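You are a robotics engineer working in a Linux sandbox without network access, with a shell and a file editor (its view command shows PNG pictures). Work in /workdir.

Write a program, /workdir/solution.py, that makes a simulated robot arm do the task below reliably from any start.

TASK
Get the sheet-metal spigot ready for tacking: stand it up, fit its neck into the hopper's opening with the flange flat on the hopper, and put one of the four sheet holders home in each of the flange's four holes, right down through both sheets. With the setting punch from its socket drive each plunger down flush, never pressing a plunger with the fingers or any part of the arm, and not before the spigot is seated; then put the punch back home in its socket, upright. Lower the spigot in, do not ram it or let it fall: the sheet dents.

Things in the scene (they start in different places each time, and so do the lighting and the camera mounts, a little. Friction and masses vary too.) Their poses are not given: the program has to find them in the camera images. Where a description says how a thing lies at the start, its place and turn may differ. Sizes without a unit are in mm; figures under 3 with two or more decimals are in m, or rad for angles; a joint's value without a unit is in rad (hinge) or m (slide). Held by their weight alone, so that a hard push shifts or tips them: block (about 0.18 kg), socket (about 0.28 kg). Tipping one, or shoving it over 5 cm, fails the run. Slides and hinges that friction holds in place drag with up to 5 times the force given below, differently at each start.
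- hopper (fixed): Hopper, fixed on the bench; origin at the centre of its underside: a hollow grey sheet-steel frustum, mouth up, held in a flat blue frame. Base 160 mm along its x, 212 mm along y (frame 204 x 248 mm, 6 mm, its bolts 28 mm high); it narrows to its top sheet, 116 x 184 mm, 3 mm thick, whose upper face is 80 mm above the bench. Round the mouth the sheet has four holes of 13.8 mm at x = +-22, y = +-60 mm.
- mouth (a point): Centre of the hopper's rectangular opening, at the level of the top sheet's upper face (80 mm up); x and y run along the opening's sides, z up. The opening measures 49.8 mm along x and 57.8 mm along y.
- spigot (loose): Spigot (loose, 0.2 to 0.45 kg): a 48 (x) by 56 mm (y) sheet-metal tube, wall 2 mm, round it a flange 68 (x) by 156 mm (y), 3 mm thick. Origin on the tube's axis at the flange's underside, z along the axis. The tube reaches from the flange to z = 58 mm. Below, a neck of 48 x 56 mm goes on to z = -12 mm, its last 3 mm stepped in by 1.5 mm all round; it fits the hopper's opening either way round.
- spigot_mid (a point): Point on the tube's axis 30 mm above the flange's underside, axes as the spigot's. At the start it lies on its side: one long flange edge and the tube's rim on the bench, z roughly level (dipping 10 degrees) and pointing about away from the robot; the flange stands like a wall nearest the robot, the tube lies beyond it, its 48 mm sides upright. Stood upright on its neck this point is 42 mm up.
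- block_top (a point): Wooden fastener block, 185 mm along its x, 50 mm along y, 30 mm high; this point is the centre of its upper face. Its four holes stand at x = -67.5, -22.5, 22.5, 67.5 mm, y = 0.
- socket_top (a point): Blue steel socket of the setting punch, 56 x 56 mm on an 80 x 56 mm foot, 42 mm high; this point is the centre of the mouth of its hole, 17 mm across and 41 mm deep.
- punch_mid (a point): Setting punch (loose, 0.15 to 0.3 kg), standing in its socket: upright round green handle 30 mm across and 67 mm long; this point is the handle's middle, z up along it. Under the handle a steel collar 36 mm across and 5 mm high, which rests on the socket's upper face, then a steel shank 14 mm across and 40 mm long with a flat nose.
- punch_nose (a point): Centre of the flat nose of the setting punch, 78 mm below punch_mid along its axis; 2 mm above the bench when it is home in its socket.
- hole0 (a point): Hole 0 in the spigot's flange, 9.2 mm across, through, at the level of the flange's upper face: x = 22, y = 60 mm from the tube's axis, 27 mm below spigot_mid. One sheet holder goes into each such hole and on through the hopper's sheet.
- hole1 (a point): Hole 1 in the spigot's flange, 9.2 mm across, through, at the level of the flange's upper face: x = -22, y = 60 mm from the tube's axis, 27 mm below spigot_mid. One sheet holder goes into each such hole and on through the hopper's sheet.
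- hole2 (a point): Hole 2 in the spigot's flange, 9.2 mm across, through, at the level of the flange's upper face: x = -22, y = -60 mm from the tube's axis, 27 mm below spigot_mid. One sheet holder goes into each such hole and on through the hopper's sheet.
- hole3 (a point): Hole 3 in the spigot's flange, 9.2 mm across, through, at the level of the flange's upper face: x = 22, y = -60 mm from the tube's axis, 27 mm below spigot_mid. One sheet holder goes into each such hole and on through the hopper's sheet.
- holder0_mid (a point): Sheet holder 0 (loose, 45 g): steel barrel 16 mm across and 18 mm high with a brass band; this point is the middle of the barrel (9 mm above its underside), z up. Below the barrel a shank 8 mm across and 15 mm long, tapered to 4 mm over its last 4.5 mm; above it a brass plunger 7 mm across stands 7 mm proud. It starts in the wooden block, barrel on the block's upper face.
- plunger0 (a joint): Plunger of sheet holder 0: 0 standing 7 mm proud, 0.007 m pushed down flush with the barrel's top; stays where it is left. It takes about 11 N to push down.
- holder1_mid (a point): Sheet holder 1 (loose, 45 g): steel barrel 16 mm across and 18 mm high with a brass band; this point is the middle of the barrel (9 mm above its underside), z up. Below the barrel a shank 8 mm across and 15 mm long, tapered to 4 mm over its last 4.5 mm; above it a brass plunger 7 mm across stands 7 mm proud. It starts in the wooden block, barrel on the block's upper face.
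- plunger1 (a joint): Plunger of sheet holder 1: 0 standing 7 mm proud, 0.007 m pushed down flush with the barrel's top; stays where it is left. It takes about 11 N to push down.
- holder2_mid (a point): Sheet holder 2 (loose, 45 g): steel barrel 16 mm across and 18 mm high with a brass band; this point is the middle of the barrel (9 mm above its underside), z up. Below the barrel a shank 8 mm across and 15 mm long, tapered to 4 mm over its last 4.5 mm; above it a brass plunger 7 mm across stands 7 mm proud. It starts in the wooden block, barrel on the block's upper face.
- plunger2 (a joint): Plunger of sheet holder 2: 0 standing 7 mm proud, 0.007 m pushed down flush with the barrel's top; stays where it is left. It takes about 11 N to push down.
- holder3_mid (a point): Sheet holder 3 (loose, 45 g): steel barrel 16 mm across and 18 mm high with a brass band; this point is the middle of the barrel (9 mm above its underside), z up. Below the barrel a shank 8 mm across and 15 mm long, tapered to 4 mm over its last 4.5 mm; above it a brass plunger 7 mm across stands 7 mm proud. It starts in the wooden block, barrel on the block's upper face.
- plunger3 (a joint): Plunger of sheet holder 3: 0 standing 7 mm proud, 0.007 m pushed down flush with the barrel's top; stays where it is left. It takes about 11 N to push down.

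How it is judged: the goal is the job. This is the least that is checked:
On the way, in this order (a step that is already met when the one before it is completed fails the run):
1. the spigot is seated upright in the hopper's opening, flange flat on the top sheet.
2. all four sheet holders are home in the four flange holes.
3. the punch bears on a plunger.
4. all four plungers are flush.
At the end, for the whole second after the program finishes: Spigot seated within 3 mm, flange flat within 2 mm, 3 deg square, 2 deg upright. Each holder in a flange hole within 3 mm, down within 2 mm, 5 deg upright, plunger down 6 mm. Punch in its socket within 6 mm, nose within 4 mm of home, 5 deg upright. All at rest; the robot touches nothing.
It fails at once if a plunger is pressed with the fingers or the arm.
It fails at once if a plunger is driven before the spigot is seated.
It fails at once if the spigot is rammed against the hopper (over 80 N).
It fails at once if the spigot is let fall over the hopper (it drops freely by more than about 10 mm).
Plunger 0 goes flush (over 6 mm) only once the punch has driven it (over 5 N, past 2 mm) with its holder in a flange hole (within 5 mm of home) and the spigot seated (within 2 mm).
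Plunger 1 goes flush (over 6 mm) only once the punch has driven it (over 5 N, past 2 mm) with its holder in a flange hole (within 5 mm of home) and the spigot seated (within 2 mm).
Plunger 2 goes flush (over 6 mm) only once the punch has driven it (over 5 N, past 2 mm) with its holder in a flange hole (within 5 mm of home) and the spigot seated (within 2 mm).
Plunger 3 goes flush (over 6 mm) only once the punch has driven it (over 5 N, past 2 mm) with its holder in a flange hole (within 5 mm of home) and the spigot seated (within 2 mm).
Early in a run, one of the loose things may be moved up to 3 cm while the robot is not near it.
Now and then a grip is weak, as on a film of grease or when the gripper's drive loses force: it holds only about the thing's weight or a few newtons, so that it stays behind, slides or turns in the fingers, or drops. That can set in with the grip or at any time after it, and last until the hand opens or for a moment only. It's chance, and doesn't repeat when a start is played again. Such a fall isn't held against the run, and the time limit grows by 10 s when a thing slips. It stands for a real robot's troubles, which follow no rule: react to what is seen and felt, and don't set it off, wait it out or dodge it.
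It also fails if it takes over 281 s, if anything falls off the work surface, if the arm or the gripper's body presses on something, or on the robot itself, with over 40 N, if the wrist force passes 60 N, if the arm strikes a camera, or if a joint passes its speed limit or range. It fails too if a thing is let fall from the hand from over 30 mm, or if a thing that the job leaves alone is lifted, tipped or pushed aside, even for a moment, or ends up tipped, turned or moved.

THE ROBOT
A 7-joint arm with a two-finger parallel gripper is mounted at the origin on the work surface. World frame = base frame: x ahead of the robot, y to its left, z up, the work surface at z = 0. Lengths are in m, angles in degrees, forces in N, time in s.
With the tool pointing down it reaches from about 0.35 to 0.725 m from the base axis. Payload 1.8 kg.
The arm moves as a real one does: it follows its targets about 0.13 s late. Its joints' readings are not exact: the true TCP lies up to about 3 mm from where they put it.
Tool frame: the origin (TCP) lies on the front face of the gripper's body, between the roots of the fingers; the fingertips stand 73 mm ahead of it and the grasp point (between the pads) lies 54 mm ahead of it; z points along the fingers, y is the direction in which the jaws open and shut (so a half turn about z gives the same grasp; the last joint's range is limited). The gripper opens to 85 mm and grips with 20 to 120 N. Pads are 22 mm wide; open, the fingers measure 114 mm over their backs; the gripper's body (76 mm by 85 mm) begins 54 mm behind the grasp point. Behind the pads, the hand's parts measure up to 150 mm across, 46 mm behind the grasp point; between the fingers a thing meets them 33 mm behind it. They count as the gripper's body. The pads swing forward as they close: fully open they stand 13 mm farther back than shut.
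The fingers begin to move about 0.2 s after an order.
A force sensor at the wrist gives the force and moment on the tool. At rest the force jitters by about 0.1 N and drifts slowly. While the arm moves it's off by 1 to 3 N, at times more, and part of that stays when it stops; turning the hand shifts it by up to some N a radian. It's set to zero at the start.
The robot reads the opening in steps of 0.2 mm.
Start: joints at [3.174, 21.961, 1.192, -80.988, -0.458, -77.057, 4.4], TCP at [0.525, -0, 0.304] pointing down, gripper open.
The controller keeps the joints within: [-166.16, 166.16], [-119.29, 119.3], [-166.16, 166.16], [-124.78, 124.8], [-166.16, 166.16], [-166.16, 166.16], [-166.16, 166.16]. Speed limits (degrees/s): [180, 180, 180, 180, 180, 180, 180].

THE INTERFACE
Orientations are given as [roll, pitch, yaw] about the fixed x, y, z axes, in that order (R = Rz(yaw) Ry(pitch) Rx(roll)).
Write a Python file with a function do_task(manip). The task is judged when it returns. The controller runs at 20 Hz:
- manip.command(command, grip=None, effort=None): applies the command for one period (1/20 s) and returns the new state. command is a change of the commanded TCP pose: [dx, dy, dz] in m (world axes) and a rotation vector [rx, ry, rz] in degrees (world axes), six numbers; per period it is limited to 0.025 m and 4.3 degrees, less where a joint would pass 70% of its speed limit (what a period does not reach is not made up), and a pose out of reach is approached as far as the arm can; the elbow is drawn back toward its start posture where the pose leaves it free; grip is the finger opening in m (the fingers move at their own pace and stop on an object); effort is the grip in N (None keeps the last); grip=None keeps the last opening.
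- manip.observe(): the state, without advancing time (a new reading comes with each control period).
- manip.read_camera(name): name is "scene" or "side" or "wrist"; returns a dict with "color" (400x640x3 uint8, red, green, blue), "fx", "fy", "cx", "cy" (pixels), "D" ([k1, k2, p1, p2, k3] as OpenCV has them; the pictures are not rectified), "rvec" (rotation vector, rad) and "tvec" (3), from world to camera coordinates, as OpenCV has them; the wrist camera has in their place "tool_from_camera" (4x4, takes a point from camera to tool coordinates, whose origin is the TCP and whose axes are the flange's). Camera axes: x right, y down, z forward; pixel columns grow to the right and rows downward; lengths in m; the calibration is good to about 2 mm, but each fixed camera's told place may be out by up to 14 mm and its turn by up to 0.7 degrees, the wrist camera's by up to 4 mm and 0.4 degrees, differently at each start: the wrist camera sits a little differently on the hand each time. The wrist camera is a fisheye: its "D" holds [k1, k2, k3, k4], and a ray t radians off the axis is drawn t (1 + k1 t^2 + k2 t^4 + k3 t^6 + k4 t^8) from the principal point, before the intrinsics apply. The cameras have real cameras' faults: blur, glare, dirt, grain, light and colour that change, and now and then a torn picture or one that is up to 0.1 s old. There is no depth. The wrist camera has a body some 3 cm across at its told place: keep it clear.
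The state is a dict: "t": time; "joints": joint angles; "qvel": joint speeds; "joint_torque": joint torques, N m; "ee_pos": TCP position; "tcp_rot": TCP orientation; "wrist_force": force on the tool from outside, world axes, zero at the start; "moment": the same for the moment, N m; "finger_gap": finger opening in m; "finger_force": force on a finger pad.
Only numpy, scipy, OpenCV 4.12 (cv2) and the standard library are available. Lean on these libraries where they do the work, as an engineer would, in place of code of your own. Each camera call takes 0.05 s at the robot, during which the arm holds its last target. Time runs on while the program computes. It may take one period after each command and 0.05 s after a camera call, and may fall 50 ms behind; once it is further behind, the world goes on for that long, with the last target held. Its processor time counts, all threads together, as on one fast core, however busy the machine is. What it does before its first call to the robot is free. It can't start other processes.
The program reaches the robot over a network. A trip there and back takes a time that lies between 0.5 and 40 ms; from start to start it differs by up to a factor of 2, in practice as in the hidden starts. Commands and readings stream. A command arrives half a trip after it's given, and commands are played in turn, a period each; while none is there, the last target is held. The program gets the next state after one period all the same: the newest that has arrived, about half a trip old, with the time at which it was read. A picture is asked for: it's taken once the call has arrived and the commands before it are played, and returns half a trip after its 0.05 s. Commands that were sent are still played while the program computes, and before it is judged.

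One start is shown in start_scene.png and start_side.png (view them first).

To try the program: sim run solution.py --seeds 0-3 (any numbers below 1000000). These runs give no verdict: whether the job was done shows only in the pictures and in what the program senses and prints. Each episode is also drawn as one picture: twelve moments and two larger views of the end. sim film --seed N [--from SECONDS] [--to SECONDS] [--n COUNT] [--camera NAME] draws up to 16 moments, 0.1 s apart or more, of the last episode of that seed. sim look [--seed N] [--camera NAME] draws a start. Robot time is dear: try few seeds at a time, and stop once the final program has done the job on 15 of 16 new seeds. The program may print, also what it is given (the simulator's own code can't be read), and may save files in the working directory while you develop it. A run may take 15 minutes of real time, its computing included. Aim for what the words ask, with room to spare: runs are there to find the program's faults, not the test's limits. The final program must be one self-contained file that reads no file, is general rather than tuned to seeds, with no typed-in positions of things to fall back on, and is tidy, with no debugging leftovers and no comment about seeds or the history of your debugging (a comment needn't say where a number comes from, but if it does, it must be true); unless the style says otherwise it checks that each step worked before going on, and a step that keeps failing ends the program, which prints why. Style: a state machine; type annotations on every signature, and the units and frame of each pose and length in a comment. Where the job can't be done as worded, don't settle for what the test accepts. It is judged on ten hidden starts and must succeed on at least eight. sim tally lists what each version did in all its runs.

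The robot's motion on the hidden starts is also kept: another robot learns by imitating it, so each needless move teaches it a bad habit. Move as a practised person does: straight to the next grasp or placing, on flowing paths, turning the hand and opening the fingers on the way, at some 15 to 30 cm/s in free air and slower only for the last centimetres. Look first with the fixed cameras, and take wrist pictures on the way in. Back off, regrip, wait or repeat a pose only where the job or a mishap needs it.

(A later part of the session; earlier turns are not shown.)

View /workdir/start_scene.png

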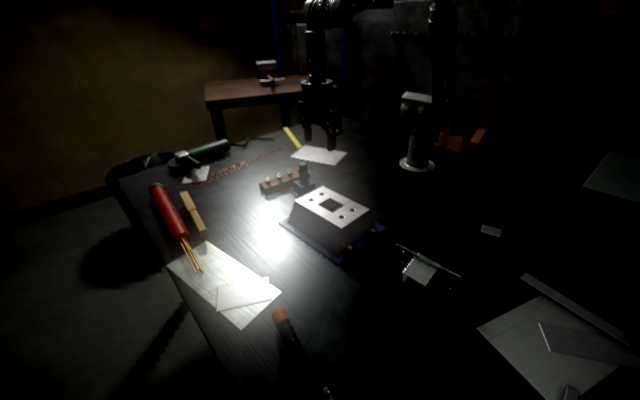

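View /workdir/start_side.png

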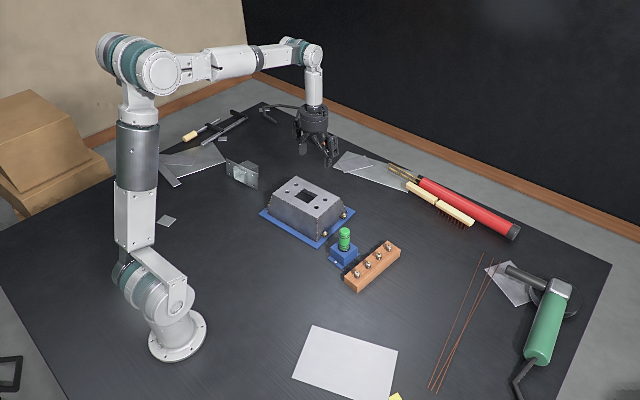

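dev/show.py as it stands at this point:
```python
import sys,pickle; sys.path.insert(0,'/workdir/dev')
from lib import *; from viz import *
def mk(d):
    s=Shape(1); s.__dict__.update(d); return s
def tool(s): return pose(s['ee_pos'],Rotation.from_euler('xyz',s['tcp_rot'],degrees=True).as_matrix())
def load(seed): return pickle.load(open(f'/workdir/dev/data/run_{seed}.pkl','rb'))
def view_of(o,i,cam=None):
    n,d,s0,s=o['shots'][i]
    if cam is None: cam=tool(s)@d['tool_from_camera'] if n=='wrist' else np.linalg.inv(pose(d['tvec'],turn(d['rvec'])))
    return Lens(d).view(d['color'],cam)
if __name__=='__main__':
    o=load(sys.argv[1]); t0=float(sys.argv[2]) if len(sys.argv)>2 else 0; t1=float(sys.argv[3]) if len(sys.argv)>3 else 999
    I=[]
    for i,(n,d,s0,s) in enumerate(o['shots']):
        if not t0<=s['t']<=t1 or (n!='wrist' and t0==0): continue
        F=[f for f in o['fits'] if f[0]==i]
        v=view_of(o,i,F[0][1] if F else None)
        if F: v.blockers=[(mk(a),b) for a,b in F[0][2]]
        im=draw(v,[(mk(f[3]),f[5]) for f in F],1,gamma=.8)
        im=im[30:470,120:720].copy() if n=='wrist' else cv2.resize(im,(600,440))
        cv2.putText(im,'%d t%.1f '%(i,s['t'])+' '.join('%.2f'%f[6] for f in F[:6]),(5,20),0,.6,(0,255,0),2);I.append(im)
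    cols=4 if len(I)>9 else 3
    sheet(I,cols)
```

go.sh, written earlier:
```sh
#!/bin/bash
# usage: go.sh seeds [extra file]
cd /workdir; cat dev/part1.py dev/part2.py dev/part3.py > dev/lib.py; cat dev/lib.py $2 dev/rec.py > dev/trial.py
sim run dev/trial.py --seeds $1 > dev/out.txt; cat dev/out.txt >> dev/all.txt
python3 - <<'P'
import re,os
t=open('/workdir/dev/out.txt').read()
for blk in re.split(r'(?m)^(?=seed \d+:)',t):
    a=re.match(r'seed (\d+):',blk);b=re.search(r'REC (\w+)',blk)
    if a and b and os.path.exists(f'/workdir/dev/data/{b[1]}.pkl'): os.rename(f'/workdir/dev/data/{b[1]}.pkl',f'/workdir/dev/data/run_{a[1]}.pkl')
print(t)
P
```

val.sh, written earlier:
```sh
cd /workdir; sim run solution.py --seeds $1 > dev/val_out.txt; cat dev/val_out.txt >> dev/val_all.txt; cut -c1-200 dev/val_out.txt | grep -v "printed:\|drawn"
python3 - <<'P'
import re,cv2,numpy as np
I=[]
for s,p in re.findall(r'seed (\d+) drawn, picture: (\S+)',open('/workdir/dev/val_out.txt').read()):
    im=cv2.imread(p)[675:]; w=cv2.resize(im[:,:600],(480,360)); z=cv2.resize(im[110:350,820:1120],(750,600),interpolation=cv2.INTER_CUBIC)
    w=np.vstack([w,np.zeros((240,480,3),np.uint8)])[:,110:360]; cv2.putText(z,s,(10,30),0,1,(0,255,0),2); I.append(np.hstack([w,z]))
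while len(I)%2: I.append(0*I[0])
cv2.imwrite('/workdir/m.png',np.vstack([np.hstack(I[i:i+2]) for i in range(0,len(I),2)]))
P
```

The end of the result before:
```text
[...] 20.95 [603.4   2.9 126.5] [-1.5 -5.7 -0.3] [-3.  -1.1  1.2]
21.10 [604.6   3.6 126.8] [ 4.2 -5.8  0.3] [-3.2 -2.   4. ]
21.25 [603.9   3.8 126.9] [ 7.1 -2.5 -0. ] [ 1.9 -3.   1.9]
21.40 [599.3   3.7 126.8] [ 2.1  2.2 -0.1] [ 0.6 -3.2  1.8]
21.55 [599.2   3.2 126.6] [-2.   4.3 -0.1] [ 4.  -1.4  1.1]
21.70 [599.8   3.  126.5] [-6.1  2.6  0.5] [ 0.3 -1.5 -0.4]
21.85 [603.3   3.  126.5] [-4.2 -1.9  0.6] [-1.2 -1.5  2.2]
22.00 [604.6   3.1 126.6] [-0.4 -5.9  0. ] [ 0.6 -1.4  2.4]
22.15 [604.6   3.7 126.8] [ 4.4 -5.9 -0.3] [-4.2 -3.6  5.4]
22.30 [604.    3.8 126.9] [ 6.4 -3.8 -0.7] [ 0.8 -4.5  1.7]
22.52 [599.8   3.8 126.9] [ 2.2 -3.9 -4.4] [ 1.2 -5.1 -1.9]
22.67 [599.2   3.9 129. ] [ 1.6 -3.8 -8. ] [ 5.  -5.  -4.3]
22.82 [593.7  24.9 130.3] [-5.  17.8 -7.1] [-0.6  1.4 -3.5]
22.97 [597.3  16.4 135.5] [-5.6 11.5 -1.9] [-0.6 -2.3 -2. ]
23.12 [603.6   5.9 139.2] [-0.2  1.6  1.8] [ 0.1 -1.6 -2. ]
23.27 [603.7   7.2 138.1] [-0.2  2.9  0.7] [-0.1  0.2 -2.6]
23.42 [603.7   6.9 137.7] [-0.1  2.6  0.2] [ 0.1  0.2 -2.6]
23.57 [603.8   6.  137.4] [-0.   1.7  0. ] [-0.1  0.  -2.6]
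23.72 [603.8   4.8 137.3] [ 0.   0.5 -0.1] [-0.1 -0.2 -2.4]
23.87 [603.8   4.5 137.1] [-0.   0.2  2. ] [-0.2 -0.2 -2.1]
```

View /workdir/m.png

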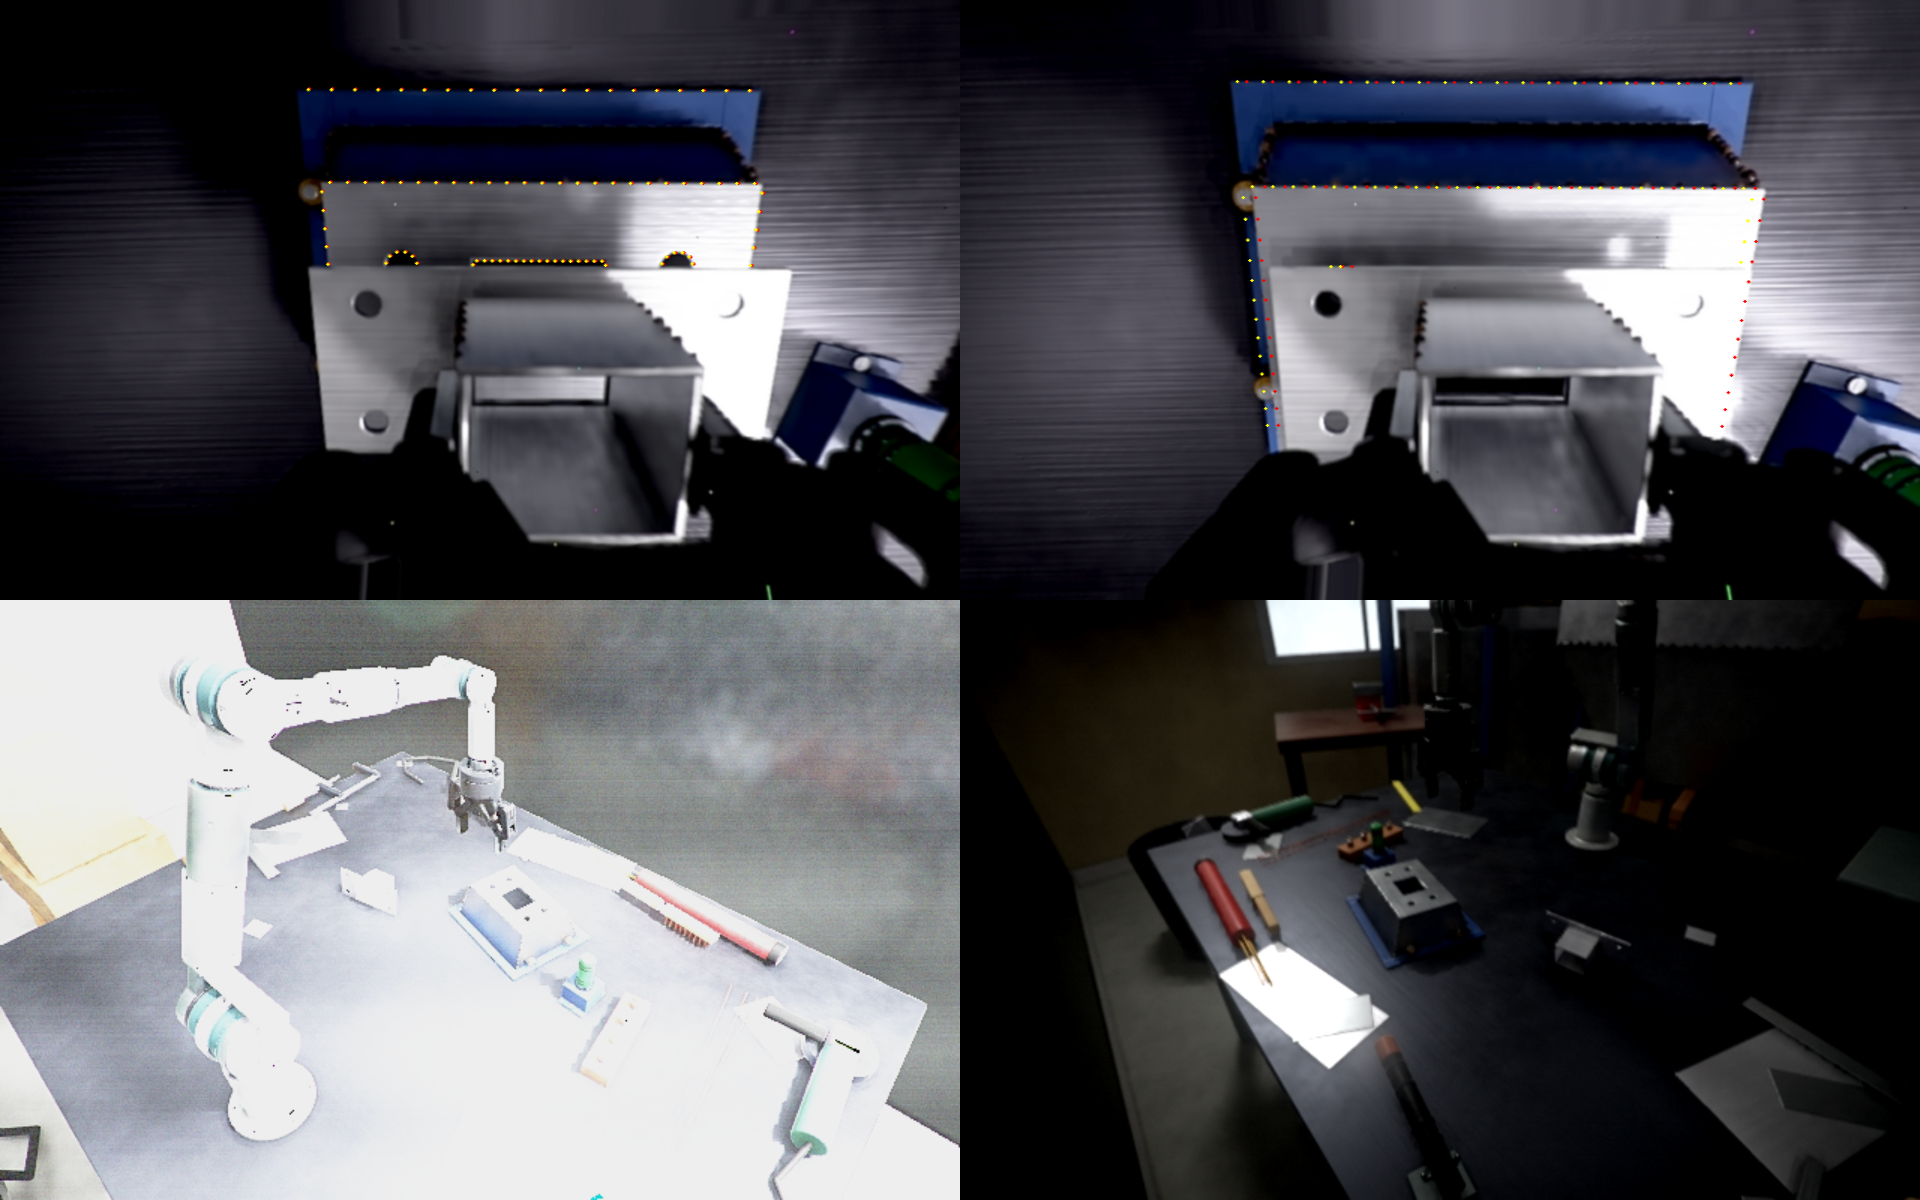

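```bash
cd /workdir/dev; python3 -c "
import pickle;o=pickle.load(open('data/start_0.pkl','rb'));print(o.keys())"; cat > t15.py <<'E'
from show import *
import time
np.set_printoptions(suppress=True,precision=1,linewidth=170)
H0=hand_pose((.525,0,.25),0)
def allof(view,far):
    hopper = find_by_colour(view, HOPPER, MOUTH_Z, 12*DEG, 14 * MM)
    block = find_by_colour(view, block_shape([0,1,2,3]), BLOCK_Z, 12*DEG, 12 * MM)
    socket = find_by_colour(view, SOCKET_WITH_PUNCH, SOCKET_Z, 90*DEG, 10 * MM)
    places = within_reach(0, 6 * MM)
    for fit, radius in ((hopper, 0.16), (block, 0.11), (socket, 0.09)):
        places = places[np.linalg.norm(places[:, :2] - fit.frame[:2, 3], axis=1) > radius]
    places=places[view.shows(places)]
    starts = search(view, SPIGOT, yawed(SPIGOT_LYING, np.arange(-60, 71, 8) * DEG), places, 6 * MM, 6)
    spigot=best_of(refine(view, SPIGOT, start, ON_BENCH_FAR, blurs=(1.5, 1.0) if far else (3.5,2,1)) for start in starts)
    return hopper,block,socket,spigot
for sd in range(20):
    o=pickle.load(open(f'data/start_{sd}.pkl','rb'));R={}
    for c in ('side','scene','wrist'):
        d=o[c]
        cam=backed(H0,.054)@d['tool_from_camera'] if c=='wrist' else np.linalg.inv(pose(d['tvec'],turn(d['rvec'])))
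        v=Lens(d).view(d['color'],cam)
        if c=='wrist': v.blockers.append((hand_shape(.085),H0))
        t=time.time();R[c]=allof(v,c!='wrist');t=time.time()-t
    print(sd,' || '.join(' '.join('%s%.2f'%(' ' if norm((f.frame-g.frame)[:2,3])<.045 else 'X',f.merit) for f,g in zip(R[c],R['side'])) for c in R),'%.1f'%t)
E
python3 t15.py
```

```text
dict_keys(['s', 'side', 'scene', 'wrist'])
0  1.16  0.86  1.09  0.65 ||  1.08  0.69  0.85  0.60 ||  1.14 X0.55  0.97  0.54 0.9
1  1.07  0.88  1.17  0.62 ||  1.07  0.76 X0.95  0.62 ||  1.13  0.87 X0.40 X0.38 0.8
2  1.15  0.87  1.18  0.53 ||  0.84  0.66  0.96  0.66 ||  1.08 X0.29 X0.42 X0.46 0.9
3  1.20  0.97  1.17  0.64 ||  1.14  0.75  0.97  0.65 ||  1.16  0.60  0.96  0.65 0.8
4  0.96  0.85  1.14  0.55 ||  1.15  0.69  1.05  0.64 ||  1.05  0.67  0.81  0.63 0.8
5  1.09  1.01  1.10  0.58 ||  0.93  0.63  1.00  0.52 ||  1.00 X0.31  0.81 X0.44 0.9
6  1.12  0.95  1.07  0.57 ||  1.07 X0.59  0.91  0.65 ||  0.91 X0.42 X0.52  0.60 0.8
7  1.19  0.85  1.15  0.62 ||  1.14  0.80  0.98  0.68 || X0.33  0.80 X0.42 X0.42 0.8
8  1.18  0.92  1.15  0.67 ||  1.10 X0.65  0.97  0.71 ||  1.26 X0.49  1.00  0.65 0.7
9  1.12  0.89  1.15  0.61 ||  1.00  0.62  0.95  0.61 ||  1.12  0.74  0.88 X0.38 0.8
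10  1.19  0.88  1.18  0.64 ||  1.08  0.76  1.00  0.66 ||  1.18  0.96 X0.36 X0.44 0.7
11  1.17  0.87  1.20  0.51 ||  0.96  0.77  0.97  0.56 ||  1.06  0.40 X0.42 X0.40 0.8
12  1.19  0.97  1.20  0.63 ||  0.80  0.55  0.93  0.64 || X0.59  0.87 X0.27  0.62 0.8
13  1.22  0.94  1.13  0.57 ||  0.70  0.77  1.09  0.65 ||  1.11  0.79 X0.38 X0.34 0.7
14  1.20  0.96  1.18  0.79 ||  0.89  0.61  1.02  0.64 ||  1.09  0.81 X0.49  0.54 0.8
15  1.21  0.99  1.26  0.58 ||  1.05 X0.53  1.06  0.63 || X0.50  0.81 X0.37 X0.40 0.7
16  1.20  1.00  1.25  0.76 || X0.35 X0.54 X0.62  0.61 ||  1.00 X0.35 X0.44  0.68 0.9
17  1.18  0.92  1.03  0.60 ||  0.98 X0.68  0.87  0.69 ||  1.05  0.49 X0.46  0.67 0.8
18  1.22  0.91  1.21  0.59 ||  0.78 X0.47  0.82  0.62 ||  1.00  0.57 X0.45  0.55 0.7
19  1.22  0.87  1.19  0.63 ||  0.98  0.70  0.95  0.65 ||  1.08  0.53 X0.48 X0.41 0.7
```

```bash
cd /workdir/dev && wc -l part*.py head.py && cat part3.py
```

```bash
cd /workdir/dev && cat head.py part2.py
```

```bash
cd /workdir/dev && cat part1.py; cat go.sh val.sh build.py ed.py
```

```text
   662 part1.py
   379 part2.py
   904 part3.py
     9 head.py
  1954 total


# ---------------------------------------------------------------- the job

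HOPPER, SPIGOT, ASSEMBLY = hopper_shape(), spigot_shape(False), spigot_shape(True)
HOLDER, STANDING_HOLDER, BRASS = holder_shape(), standing_holder_shape(), brass_shape()
PUNCH, RINGS = punch_shape(), rings_shape()
SOCKET, SOCKET_WITH_PUNCH = socket_shape(False), socket_shape(True)

MOUTH_Z, BLOCK_Z, SOCKET_Z = 80 * MM, 30 * MM, 42 * MM          # m above the bench
NECK, HOLDER_SHANK, PUNCH_SHANK = 12 * MM, 15 * MM, 40 * MM     # m: lengths that go into a hole
BARREL, PLUNGER = 18 * MM, 7 * MM                               # m: heights
FINGERTIP = 19 * MM                                             # m ahead of the grasp point
SPIGOT_DIP = np.arctan2(10, 55)                                 # rad, when it rests on flange edge and rim
# the lying spigot's pose (m) over the point of the bench below its origin, tube along x
SPIGOT_LYING = pose((0, 0, (34 * np.cos(SPIGOT_DIP) + 3 * np.sin(SPIGOT_DIP)) * MM), about_y(np.pi / 2 + SPIGOT_DIP))
HALF_TURN = pose(rotation=about_z(np.pi))
ASKEW = freedom_of((10, 10, 6), (10, 10, 10))                   # a fallen thing may lean on something
NEAR_SPEED, LOOK_SPEED = 0.09, 0.04                             # m/s: last centimetres; as a picture is taken
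TIME_LIMIT = 275.0                                              # s
ATTEMPTS = 5                                                    # failures of one step that end the program


@dataclass(frozen=True)
class Item:
    """A thing that the hand carries. Lengths in m; heights are along the thing's own z."""

    name: str
    shape: Shape
    marks: Shape        # what the wrist camera follows of it in the hand
    width: float        # between the fingers
    effort: float       # N
    shank: float        # how far it reaches into its hole
    middle: float       # height at which it is gripped when it lies on its side
    slant_grip: float   # height of the grasp point for a grip at a slant, which stands it up
    slack: Array        # how it may move in a weak grip: freedom in the grasp frame
    noticed: float      # the least slip that the camera tells from its own errors
    usual_match: float  # of its marks, when they are where they are thought to be
    found: float        # merit from which a fit of the fallen thing is believed


SPIGOT_ITEM = Item("spigot", SPIGOT, SPIGOT, 56 * MM, 90, NECK, 36 * MM, 36 * MM,
                   freedom_of((5, 3, 5), (0.5, 8, 0.5)), 2.5 * MM, 0.55, 0.45)
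HOLDER_ITEM = Item("holder", HOLDER, BRASS, 16 * MM, 50, HOLDER_SHANK, 9 * MM, 19 * MM,
                   freedom_of((0.3, 0.3, 8), (0.1, 1, 0.1)), 3 * MM, 0.42, 0.56)
PUNCH_ITEM = Item("punch", PUNCH, RINGS, 30 * MM, 120, PUNCH_SHANK, 75 * MM, 88 * MM,
                  freedom_of((0.15, 0.3, 6), (0.1, 4, 0.1)), 1.2 * MM, 0.62, 0.72)


def level(frame: Array, z: float) -> Array:
    """An upright pose with the place and yaw of a world pose, at a height (m)."""
    return pose((frame[0, 3], frame[1, 3], z), about_z(heading(frame)))


def lean(frame: Array) -> float:
    """Angle (rad) between a pose's z axis and the vertical."""
    return float(np.arccos(np.clip(frame[2, 2], -1, 1)))


def azimuth(frame: Array) -> float:
    """Direction (rad) in which a world pose lies from the base."""
    return float(np.arctan2(frame[1, 3], frame[0, 3]))


def bearing(frame: Array) -> float:
    """Direction (rad) in which the z axis of a lying thing points, from its world pose."""
    return float(np.arctan2(frame[1, 2], frame[0, 2]))


def hand_of(view: View) -> Array:
    """Pose of the grasp point (m, world) when a wrist picture was taken."""
    return view.blockers[0][1]


def show(name: str, fit: Fit, ref: Array) -> None:
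    print("   ", name, ((fit.frame - ref)[:3, 3] / MM).round(1), (turn_vector(fit.frame[:3, :3] @ ref[:3, :3].T) / DEG).round(1), "m%.2f n%d p%.2f" % (fit.match, fit.count, fit.paint))


class State(Enum):
    SURVEY = auto()
    PICK_SPIGOT = auto()
    STAND_SPIGOT = auto()
    REGRASP_SPIGOT = auto()
    SEAT_SPIGOT = auto()
    PICK_HOLDER = auto()
    SET_HOLDER = auto()
    PICK_PUNCH = auto()
    DRIVE_PLUNGER = auto()
    STOW_PUNCH = auto()
    WITHDRAW = auto()
    DONE = auto()
    # only after a mishap
    FIND_SPIGOT = auto()
    FIND_HOLDER = auto()
    FIND_PUNCH = auto()
    MOVE_FALLEN = auto()
    RAISE_FALLEN = auto()


class Job:
    """The state machine. Each state is the method of the same name, which returns the next state."""

    def __init__(self, manip: Any) -> None:
        self.arm = Arm(manip)
        # world poses (m) of the frames that the shapes are drawn in
        self.hopper = self.spigot = self.block = self.socket = pose()
        self.hopper_from_afar = pose()              # as the fixed camera saw it
        self.spigot_start = pose()                  # the bench is known to be bare around it
        self.fallen = pose()                        # of the item that was lost, or where it was lost
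        self.camera = "side"                        # the fixed camera in use
        self.camera_placed = False                  # whether the wrist camera's place has been corrected
        self.item = SPIGOT_ITEM                     # what is being worked with
        self.holding = False
        self.held = pose()                          # the item's pose in the grasp frame, m
        self.taken_from = pose()                    # the hand's world pose (m) when it last closed
        self.seen_as = pose()                       # where the camera puts the held item, in the item's frame, m
        self.rise = 0.0                             # m to go straight up before the hand is free to leave
        self.slot = 0                               # hole of the block that the present holder comes from
        self.in_block = [0, 1, 2, 3]                # holes of the block that have their holder
        self.to_fill = [2, 3, 1, 0]                 # holes of the flange that have none yet
        self.to_drive = [3, 2, 1, 0]                # holes whose plunger stands proud
        self.punch_home = True

    def run(self) -> None:
        state, failures, mishap = State.SURVEY, Counter(), None
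        while state is not State.DONE:
            print("    %.1f" % self.arm.state["t"], state.name)
            if self.arm.state["t"] > TIME_LIMIT:
                self.report(f"giving up: out of time in {state.name}")
                return
            try:
                if mishap is None:
                    state = getattr(self, state.name.lower())()
                else:
                    state, mishap = self.recover(state, mishap), None
            except Mishap as error:
                self.report(f"{state.name}: {error}")
                mishap = error
                step = (state, len(self.to_fill), len(self.to_drive))
                failures[step] += 1
                if failures[step] >= ATTEMPTS:
                    self.report(f"giving up: {state.name} failed {ATTEMPTS} times, last because {error}")
                    return
        self.report("done")

    def report(self, text: str) -> None:
        print(f"{self.arm.state['t']:5.1f} s  {text}")

    def recover(self, state: State, mishap: Mishap) -> State:
        """Gets the hand out of trouble and returns the state to go on with."""
        arm = self.arm
        if state is State.SURVEY:
            self.camera = "scene" if self.camera == "side" else "side"
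            return state
        if isinstance(mishap, WeakGrip):
            return self.regrip(state)
        before = self.fallen = arm.trail[0]
        if isinstance(mishap, Dropped):
            self.holding, self.rise = False, 0.0
            arm.brake()
        else:
            arm.force_limit, self.rise = PRESS_LIMIT, 25 * MM
            arm.unload()
            if not self.holding:
                arm.open(min(WIDE_OPEN, self.item.width + 22 * MM), self.item.width + 5 * MM)
            arm.move(shifted(before, 15 * MM * UP), NEAR_SPEED)
        return state if self.holding else State[f"FIND_{self.item.name.upper()}"]

    def regrip(self, state: State) -> State:
        """Opens over the load, which has hardly left its place, and grips it afresh."""
        arm, item = self.arm, self.item
        self.holding = False
        arm.open(min(WIDE_OPEN, item.width + 12 * MM))
        arm.step(pose(arm.hand[:3, 3], arm.goal[:3, :3]))
        arm.open(arm.grip[0], item.width + 6 * MM)
        arm.move(self.taken_from, NEAR_SPEED)
        arm.settle(1.2 * MM)
        self.take(self.taken_from @ self.held)
        self.rise = item.shank
        return state

    # ------------------------------------------------------------ moving

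    def hole(self, index: int) -> Array:
        """World pose (m) of a hole in the flange's upper face."""
        return self.spigot @ pose(FLANGE_HOLES[index])

    def things(self) -> list[Placed]:
        """What stands on the bench, without the load."""
        things = [(HOPPER, self.hopper), (block_shape(self.in_block), self.block),
                  (SOCKET_WITH_PUNCH if self.punch_home else SOCKET, self.socket)]
        things += [(STANDING_HOLDER, self.hole(index)) for index in range(4) if index not in self.to_fill]
        return things if self.holding and self.item is SPIGOT_ITEM else things + [(SPIGOT, self.spigot)]

    def others(self, margin: float) -> Relief:
        """Relief, with a margin (m), of all things but the spigot while that is being worked with."""
        return Relief([thing for thing in self.things() if thing[0] is not self.item.shape], margin)

    def placing(self, frame: Array, height: float = 0.0) -> Array:
        """The hand's pose that holds the load a height (m) above a world pose."""
        return shifted(frame, height * UP) @ np.linalg.inv(self.held)

    def facing(self, position: Array, yaw: float) -> Array:
        """Upright world pose (m) for a round load, turned so that the hand that holds it has a yaw (rad)."""
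        return pose(position, about_z(yaw - coordinates(self.placing(pose(position)))[3]))

    def held_aslant(self) -> bool:
        """Whether the load's axis is well off the line of the fingers."""
        return bool(-self.held[2, 2] < np.cos(20 * DEG))

    def working_yaw(self) -> float:
        """Yaw (rad) of the hand at which the jaws open along the tube's side, not toward it."""
        return heading(self.hopper) - np.pi / 2

    def travel(self, goal: Array, enter: Array = UP, gap: Optional[float] = None, run_in: float = 14 * MM,
               yaw_share: float = 1.0) -> None:
        """One flowing move to a hand pose (world): up and clear, over whatever is in the way, then in against
        `enter` (unit vector, world), straight for the last `run_in` (m). The fingers go to a gap (m) on the way."""
        arm, rise = self.arm, self.rise
        clear, near = shifted(arm.goal, rise * UP), shifted(goal, run_in * enter)
        cloud = hand_cloud(max(arm.grip[0], gap or 0, arm.gap))
        if self.holding:
            cloud = np.vstack([cloud, apply(self.held, cloud_of(self.item.shape))])

        def mind_fingers(distance: float) -> None:
            lifting = self.holding and norm((arm.hand - self.taken_from)[:3, 3]) < 5 * MM
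            if lifting and distance < 40 * MM and arm.state["finger_force"] < 0.3 * self.item.effort:
                raise WeakGrip("the grip has gone weak")
            if gap is not None and distance >= 2 * rise:
                arm.open(gap)

        self.rise = 0.0
        arc = arc_path(clear, near, Relief(self.things()), cloud, UP * (rise > 0), enter, yaw_share)
        lift = line_path(arm.goal, clear, 0.15)
        lift[lift[:, 2] < lift[0, 2] + 5 * MM, 6] = 0.035      # the joints break loose unevenly when they reverse
        arm.follow(lift, arc, line_path(near, goal, NEAR_SPEED), end_speed=LOOK_SPEED, midway=mind_fingers)
        arm.force_limit = FORCE_LIMIT
        if arm.fell_behind:
            print("    FELL BEHIND")
            if not arm.settle(4 * MM):
                arm.make_up()
            arm.fell_behind = False

    def reach(self, grasp: Array, straight: float, enter: Array = UP, end_speed: float = 0.0) -> None:
        """From the looking pose to a grasp (world), coming in against `enter` for the last `straight` (m)."""
        arm, near = self.arm, shifted(grasp, straight * enter)
        curve = line_path(arm.goal, near, 0.14)
        share = np.linspace(0, 1, len(curve))
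        sideways = (near - arm.goal)[:3, 3] - enter * (enter @ (near - arm.goal)[:3, 3])
        curve[:, :3] += np.outer(share * share * (3 - 2 * share) - share, sideways)
        curve[:, 6] = 0.14 / (1 + norm(sideways) / (25 * MM))
        arm.follow(curve, line_path(near, grasp, 0.12), end_speed=end_speed)

    def clearest(self, grasps: Sequence[Array], gap: float, relief: Relief) -> Array:
        """The first of some hand poses (world) that stays clear at an opening (m), or else the clearest."""
        cloud = hand_cloud(gap)
        return grasps[int(np.argmax([min(relief.clearance(cloud, grasp), 0.0) for grasp in grasps]))]

    def upright_grasp(self, point: Array, gap: float, obstacles: Sequence[Placed]) -> Array:
        """The upright hand at a point (m, world), turned no more than it takes to clear some things at a gap (m)."""
        grasps = [hand_pose(point, self.working_yaw() + extra * DEG) for extra in (0, 15, -15, 30, -30, 45, 60, 75, 90)]
        return self.clearest(grasps, gap, Relief(obstacles, 12 * MM))

    # ------------------------------------------------------------ looking and gripping

    def sight(self, name: str, shape: Shape, guess: Array, radius: float, swing: float, least: float,
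              view: Optional[View] = None, freedom: Array = ON_BENCH) -> Array:
        """World pose of a thing within a radius (m) and a swing (rad) of a guess, from the wrist camera."""
        for attempt in range(3):
            if view is None or attempt:
                view = self.arm.wrist_view()
            if self.holding:
                view.blockers.append((self.item.shape, hand_of(view) @ self.held))
            fit = locate(view, shape, guess, radius, swing, freedom)
            show(name, fit, guess)
            if fit.merit >= least:
                return fit.frame
            self.arm.settle(1 * MM)
        raise Mishap(f"the {name} is not seen where it should be")

    def camera_error(self) -> Array:
        """What to add (m, world) to a place seen by the fixed camera."""
        return (self.hopper - self.hopper_from_afar)[:3, 3] * (1, 1, 0)

    def review_bench(self, radius: float) -> None:
        """Looks for block and socket afresh with the fixed camera, within a radius (m) of where they were."""
        view, error = self.arm.fixed_view(self.camera), self.camera_error()
        block = locate(view, block_shape(self.in_block), shifted(self.block, -error), radius, 15 * DEG, ON_BENCH_FAR)
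< truncated lines 294-656 >
...e 0
            speed = 0.0 if stalled else float(np.interp(norm(arm.force), (25, 48), (0.022, 0.005)))
            aside = np.clip(arm.goal[:2, 3] - line + 0.05 * MM * beyond(felt[:2], 1.5), -1.2 * MM, 1.2 * MM)
            arm.step(pose((*(line + aside), arm.goal[2, 3] - speed * PERIOD), arm.goal[:3, :3]))

    def stow_punch(self) -> State:
        """Puts the punch back into its socket."""
        arm = self.arm

        def home() -> Array:
            return self.facing(apply(self.socket, -PUNCH_SHANK * UP), yaw)

        yaw = coordinates(self.upright_grasp(apply(self.socket, 46 * MM * UP), 52 * MM,
                                             [(HOPPER, self.hopper), (SPIGOT, self.spigot)]))[3]
        aslant = self.held_aslant()     # the punch then hides the socket unless the hand stops short of it
        short = about_z(yaw) @ (-70 * MM * aslant, 0, 0)
        self.travel(shifted(self.placing(home(), PUNCH_SHANK + 24 * MM), short), yaw_share=0.8)
        view = arm.wrist_view(0.01)
        self.track_load(view)
        self.socket = level(self.sight("socket", SOCKET, self.socket, 15 * MM, 6 * DEG, 0.4, view), SOCKET_Z)
        if aslant:
            arm.move(self.placing(home(), PUNCH_SHANK + 16 * MM), 0.15)
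        self.insert(home(), 6, 0.06, 1.4 * MM)
        self.release(52 * MM, 48 * MM)
        if not aslant and not any(self.punch_down(arm.wrist_view(np.inf)) for _ in range(3)):
            raise Mishap("the punch is not home in its socket")
        self.punch_home = True
        return State.PICK_PUNCH if self.to_drive else State.WITHDRAW

    def punch_down(self, view: View) -> bool:
        """Whether a picture shows the punch's rings where they are when it is home."""
        home = pose(apply(self.socket, -PUNCH_SHANK * UP), about_z(coordinates(hand_of(view))[3]))
        places = np.vstack([disc(home[:3, 3] + z * UP, 1.5 * MM, 0.7 * MM) for z in np.arange(-5, 41) * MM])
        seen = search(view, RINGS, [pose(rotation=home[:3, :3])], places, 1 * MM, 1)[0]
        print("    ring", (seen - home)[:3, 3] / MM, paint_score(view, RINGS, seen, np.zeros((1, 3))))
        return seen[2, 3] < home[2, 3] + 6 * MM and paint_score(view, RINGS, seen, np.zeros((1, 3)))[0] > 0.3

    def withdraw(self) -> State:
        """Lifts the open hand clear of the punch."""
        self.arm.move(shifted(self.arm.goal, (self.rise + 20 * MM) * UP))
        self.arm.settle(3 * MM)
        return State.DONE

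    # ------------------------------------------------------------ the states after a mishap

    def overviews(self) -> Iterator[View]:
        """Wrist pictures: from where the hand is, from well above the place of the loss, then from round about."""
        self.arm.open(self.item.width + 16 * MM, self.item.width + 12 * MM)
        yield self.arm.wrist_view()
        lost, hand = self.fallen[:2, 3], coordinates(self.arm.goal)
        yaw = azimuth(self.fallen) + np.clip(hand[3] - azimuth(self.fallen), -110 * DEG, 110 * DEG)
        for x, y in ((-0.02, 0), (0.12, 0), (-0.16, 0), (-0.02, 0.17), (-0.02, -0.17)):     # m, hand's axes
            place = lost + (about_z(yaw) @ (x, y, 0))[:2]
            place *= np.clip(norm(place), 0.38, 0.69) / norm(place)
            self.travel(hand_pose((*place, 0.21), yaw), gap=WIDE_OPEN, run_in=2 * MM)
            self.arm.settle(3 * MM)
            yield self.arm.wrist_view()

    def resting_places(self, view: View, step: float) -> Array:
        """A grid (m, world, a step in m apart) over the surfaces in view that a thing can lie on."""
        places = disc(hand_of(view)[:3, 3] * (1, 1, 0), 0.3, step)
        supports = [(HOPPER, self.hopper)] + ([] if self.item is SPIGOT_ITEM else [(block_shape([]), self.block)])
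        places[:, 2] = Relief(supports, 0.0).below(places)
        return places[view.shows(places + 10 * MM * UP)]

    def rests(self, frame: Array) -> bool:
        """Whether the spigot can rest at a world pose: neither afloat nor sunk into the bench or the hopper."""
        points = apply(frame, cloud_of(SPIGOT))
        x, y, _ = np.abs(apply(np.linalg.inv(self.hopper), points)).T / MM      # mm, hopper frame
        ground = np.clip(np.minimum((80 - x) / 22, (106 - y) / 14), 0, 1) * MOUTH_Z
        ground[(x < 30) & (y < 34)] = 0.0       # the mouth
        return abs((points[:, 2] - ground).min() + 2 * MM) < 14 * MM

    def find_spigot(self) -> State:
        """Finds the lost spigot, standing, lying or leaning, and takes up the job from there."""
        half, whole = np.arange(0, 180, 10) * DEG, np.arange(0, 360, 10) * DEG
        frames = (yawed(SPIGOT_LYING, whole) + yawed(pose(NECK * UP), half) + yawed(pose(), [heading(self.hopper)])
                  + yawed(pose(26 * MM * UP, about_y(50 * DEG)), whole)
                  + yawed(pose(18 * MM * UP, turn((14 * DEG, 0, 0))), whole))
        for index, view in enumerate(self.overviews()):
            fit = locate(view, SPIGOT, self.spigot, 20 * MM, 9 * DEG, HEIGHT_UNSURE)      # it may have stayed behind
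            show("left behind", fit, self.spigot)
            if fit.match < 0.5 and index:
                view.blockers.append((HOPPER, self.hopper))
                starts = search(view, SPIGOT, frames, self.resting_places(view, 6 * MM), 6 * MM, 10)
                fits = [refine(view, SPIGOT, start, 2 * ASKEW, blurs=(6, 6, 3.5, 2, 1)) for start in starts]
                fit = best_of([fit] + [other for other in fits if self.rests(other.frame)])
                show("found spigot", fit, pose())
            if fit.match >= 0.5:
                break
        else:
            raise Mishap("the spigot is nowhere to be seen")
        self.spigot = self.fallen = fit.frame
        if lean(self.spigot) < 35 * DEG:
            if abs(wrap(heading(self.spigot) - azimuth(self.spigot) + 20 * DEG)) > np.pi / 2:
                self.spigot = self.spigot @ HALF_TURN
            if norm((self.spigot - self.hopper)[:3, 3]) < 3.5 * MM and lean(self.spigot) < 2 * DEG:
                self.spigot = level(self.spigot, MOUTH_Z)
                if abs(wrap(heading(self.spigot) - heading(self.hopper))) > np.pi / 2:
                    self.spigot = self.spigot @ HALF_TURN
                return self.check_seated()
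            self.travel(backed(self.top_grasp(), 55 * MM), self.spigot[:3, 2], WIDE_OPEN)
            return State.REGRASP_SPIGOT
        if abs(self.spigot[2, 1]) > np.sin(25 * DEG) or lean(self.spigot) > 125 * DEG:
            raise Mishap("the spigot lies in a way that the hand cannot stand it up from")
        if self.spigot[2, 0] > 0:
            self.spigot = self.fallen = self.spigot @ HALF_TURN
        grasp = self.slant_grasp(0, UP)
        points_away = abs(wrap(heading(self.spigot) - azimuth(self.spigot) + 30 * DEG)) < 55 * DEG
        near_start = norm((self.spigot - self.spigot_start)[:2, 3]) < 0.1
        clear = self.others(8 * MM).clearance(hand_cloud(WIDE_OPEN), grasp) > 0
        return State.PICK_SPIGOT if points_away and near_start and clear else State.MOVE_FALLEN

    def find_lying(self, view: View) -> bool:
        """Looks for the round item lying on its side and notes its pose."""
        item = self.item
        lying = pose(item.width / 2 * UP, about_y(np.pi / 2)) @ pose(-item.middle * UP)
        places = self.resting_places(view, 3 * MM)
        colour = cv2.dilate(view.colour(item.shape.paint[0][0]).astype(np.float32), np.ones((25, 25), np.uint8))
        places = places[gather(view, colour, item.width / 2 * UP[None], places)[:, 0] > 0.4]
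        places = places[(places[:, 2] < 1 * MM) | (places[:, 2] > 10 * MM)]     # the hopper's frame has brass on it
        standing = [self.hole(index)[:2, 3] for index in range(4) if index not in self.to_fill]
        for point in standing + list(apply(self.block, BLOCK_HOLES[self.in_block])[:, :2]):
            places = places[np.linalg.norm(places[:, :2] - point, axis=1) > 14 * MM]
        if len(places) == 0:
            return False
        starts = search(view, item.shape, yawed(lying, np.arange(0, 360, 12) * DEG), places, 3 * MM, 8)
        fit = best_of(refine(view, item.shape, start, freedom_of((5, 5, 2), (3, 3, 10))) for start in starts)
        show("found lying", fit, pose())
        if fit.merit < item.found or fit.paint < 0.35:
            return False
        self.fallen = fit.frame
        return True

    def find_holder(self) -> State:
        """Finds the lost holder: still in the block, in a hole of the flange after all, or lying somewhere."""
        if self.slot in self.in_block:
            self.review_bench(60 * MM)
            return State.PICK_HOLDER
        for view in self.overviews():
            block = locate(view, block_shape(self.in_block), self.block, 8 * MM, 3 * DEG)
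            slot = block.frame @ pose(BLOCK_HOLES[self.slot])
            fit = refine(view, STANDING_HOLDER, slot, freedom_of((1, 1, 0.3), (0.1, 0.1, 0.1)), (1.5, 1))
            show("block", block, self.block); show("in block", fit, slot)
            if block.match > 0.4 and fit.match > 0.29:
                self.in_block.insert(0, self.slot)
                return State.PICK_HOLDER
            for index in self.to_fill:
                if self.holder_home(view, index):
                    return self.holder_done(index)
            if self.find_lying(view):
                return State.MOVE_FALLEN
        raise Mishap("the holder is nowhere to be seen")

    def find_punch(self) -> State:
        """Finds the lost punch: in its socket or lying somewhere."""
        if self.punch_home:
            self.review_bench(60 * MM)
            return State.PICK_PUNCH
        for view in self.overviews():
            fit = locate(view, SOCKET_WITH_PUNCH, self.socket, 10 * MM, 3 * DEG)
            show("in socket", fit, self.socket)
            empty = refine(view, SOCKET, fit.frame, ON_BENCH, (1.5, 1))
            show("  empty", empty, self.socket)
            if fit.match > 0.4 and (fit.paint > 1.1 or fit.match > empty.match + 0.05):
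                self.punch_home = True
                return State.PICK_PUNCH if self.to_drive else State.WITHDRAW
            if self.find_lying(view):
                return State.MOVE_FALLEN
        raise Mishap("the punch is nowhere to be seen")

    def sight_fallen(self) -> None:
        """Takes a close look at the fallen item from above, and again until it has stopped rolling."""
        item = self.item
        freedom = ASKEW if item is SPIGOT_ITEM else freedom_of((10, 10, 0.5), (2, 2, 10))
        for _ in range(12):
            before = self.fallen
            self.fallen = self.sight(item.name, item.shape, before, 25 * MM, 15 * DEG, item.found, freedom=freedom)
            if self.slip(before, self.fallen) < 2 * MM:
                return

    def fallen_grasp(self, gap: float) -> Array:
        """The most upright grasp (world) across the lying item that is in reach and clear at an opening (m)."""
        item, frame = self.item, self.fallen
        point = apply(frame, item.middle * UP) + max(5 * MM, FINGERTIP + 1.5 * MM - item.width / 2) * UP
        along = wrap(bearing(frame) - azimuth(frame) + 30 * DEG, np.pi) - 30 * DEG
        yaws = [azimuth(frame) + yaw for yaw in (along, wrap(along + np.pi)) if abs(yaw) < 150 * DEG]
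        cloud, relief = hand_cloud(gap), self.others(3 * MM)
        for tilt, toward, yaw in product((0, 7, 14, 21), range(0, 360, 45), yaws):
            tilting = turn(about_z(azimuth(frame) + toward * DEG) @ (0, -tilt * DEG, 0))
            grasp = pose(point, tilting @ about_z(yaw) @ DOWN)
            in_reach = FOLDED < stretch(grasp) and stretch(shifted(grasp, 60 * MM * UP)) < STRETCHED
            if in_reach and relief.clearance(cloud, shifted(grasp, 8 * MM * UP)) > 0:
                return grasp
        raise Mishap(f"the {item.name} lies where the hand cannot get at it")

    def take_fallen(self, grasp: Array, gap: float) -> None:
        """From above, takes the fallen item with a grasp (world); the fingers are open to a gap (m)."""
        arm, item = self.arm, self.item
        if item is SPIGOT_ITEM:
            self.reach(grasp, 45 * MM)
        else:
            # The fingertips feel for the surface, then close just above it.
            self.reach(shifted(grasp, 9 * MM * UP), item.width / 2, end_speed=0.02)
            touched = arm.lower(grasp[2, 3] + 3 * MM, grasp[2, 3] - 10 * MM, 3, 0.02, 2 * MM)
            print("    touched", touched, (arm.hand - grasp)[:3, 3] / MM)
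            arm.unload()
            if touched:
                arm.move(shifted(arm.goal, (3 * MM + pad_setback(gap)) * UP), NEAR_SPEED)
        arm.close(item.width, 25)       # gently at first, in case it does not lie as it seems to
        self.take(self.fallen)
        self.rise = 10 * MM

    def move_fallen(self) -> State:
        """Takes the lying item straight from above and lays it where there is room to stand it up."""
        arm, item = self.arm, self.item
        gap = WIDE_OPEN if item is SPIGOT_ITEM else item.width + 18 * MM
        if not self.holding:
            self.travel(shifted(self.fallen_grasp(gap), (item.width + 30 * MM) * UP), gap=gap)
            self.sight_fallen()
            self.take_fallen(self.fallen_grasp(gap), gap)
        lying = SPIGOT_LYING if item is SPIGOT_ITEM else pose(item.width / 2 * UP, about_y(np.pi / 2))
        # half a metre from the base, toward where the spigot lay at first
        spot = pose(rotation=about_z(azimuth(self.spigot_start))) @ pose((0.5 - item.middle, 0, 0), about_z(-30 * DEG))
        spot = self.bare_spot(spot, (ring_of(300, 160, 0, 12) + (110, 0, 0)) * MM) @ lying
        if self.placing(spot)[2, 2] > 0:    # a round thing has no upper side: turn it so that the hand is above
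            spot = spot @ HALF_TURN
        self.travel(self.placing(spot, 12 * MM))
        self.track_load(arm.wrist_view(np.inf))
        self.set_down(spot)
        self.fallen = pose((*(arm.hand @ self.held)[:2, 3], 0), about_z(bearing(spot))) @ lying
        self.release(gap, item.width)
        if item is SPIGOT_ITEM:
            self.spigot = self.fallen
            return State.PICK_SPIGOT
        return State.RAISE_FALLEN

    def raise_fallen(self) -> State:
        """Takes the round item at a slant over its top end, so that it hangs upright at the opposite slant."""
        arm, item = self.arm, self.item
        arm.move(shifted(arm.goal, (item.width + 25 * MM) * UP), 0.15)
        self.sight_fallen()
        point = apply(self.fallen, item.slant_grip * UP)
        point[2] = FINGERTIP                # the pad's lower corner just clears the bench
        grasp = hand_pose(point, bearing(self.fallen), 45 * DEG)
        self.rise = 0.0
        self.travel(shifted(grasp, (item.width + 14 * MM) * UP), run_in=5 * MM)
        self.take_fallen(grasp, arm.grip[0])
        self.rise = 25 * MM
        return State.SET_HOLDER if item is HOLDER_ITEM else State.STOW_PUNCH


def do_task(manip: Any) -> None:
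    Job(manip).run()
```

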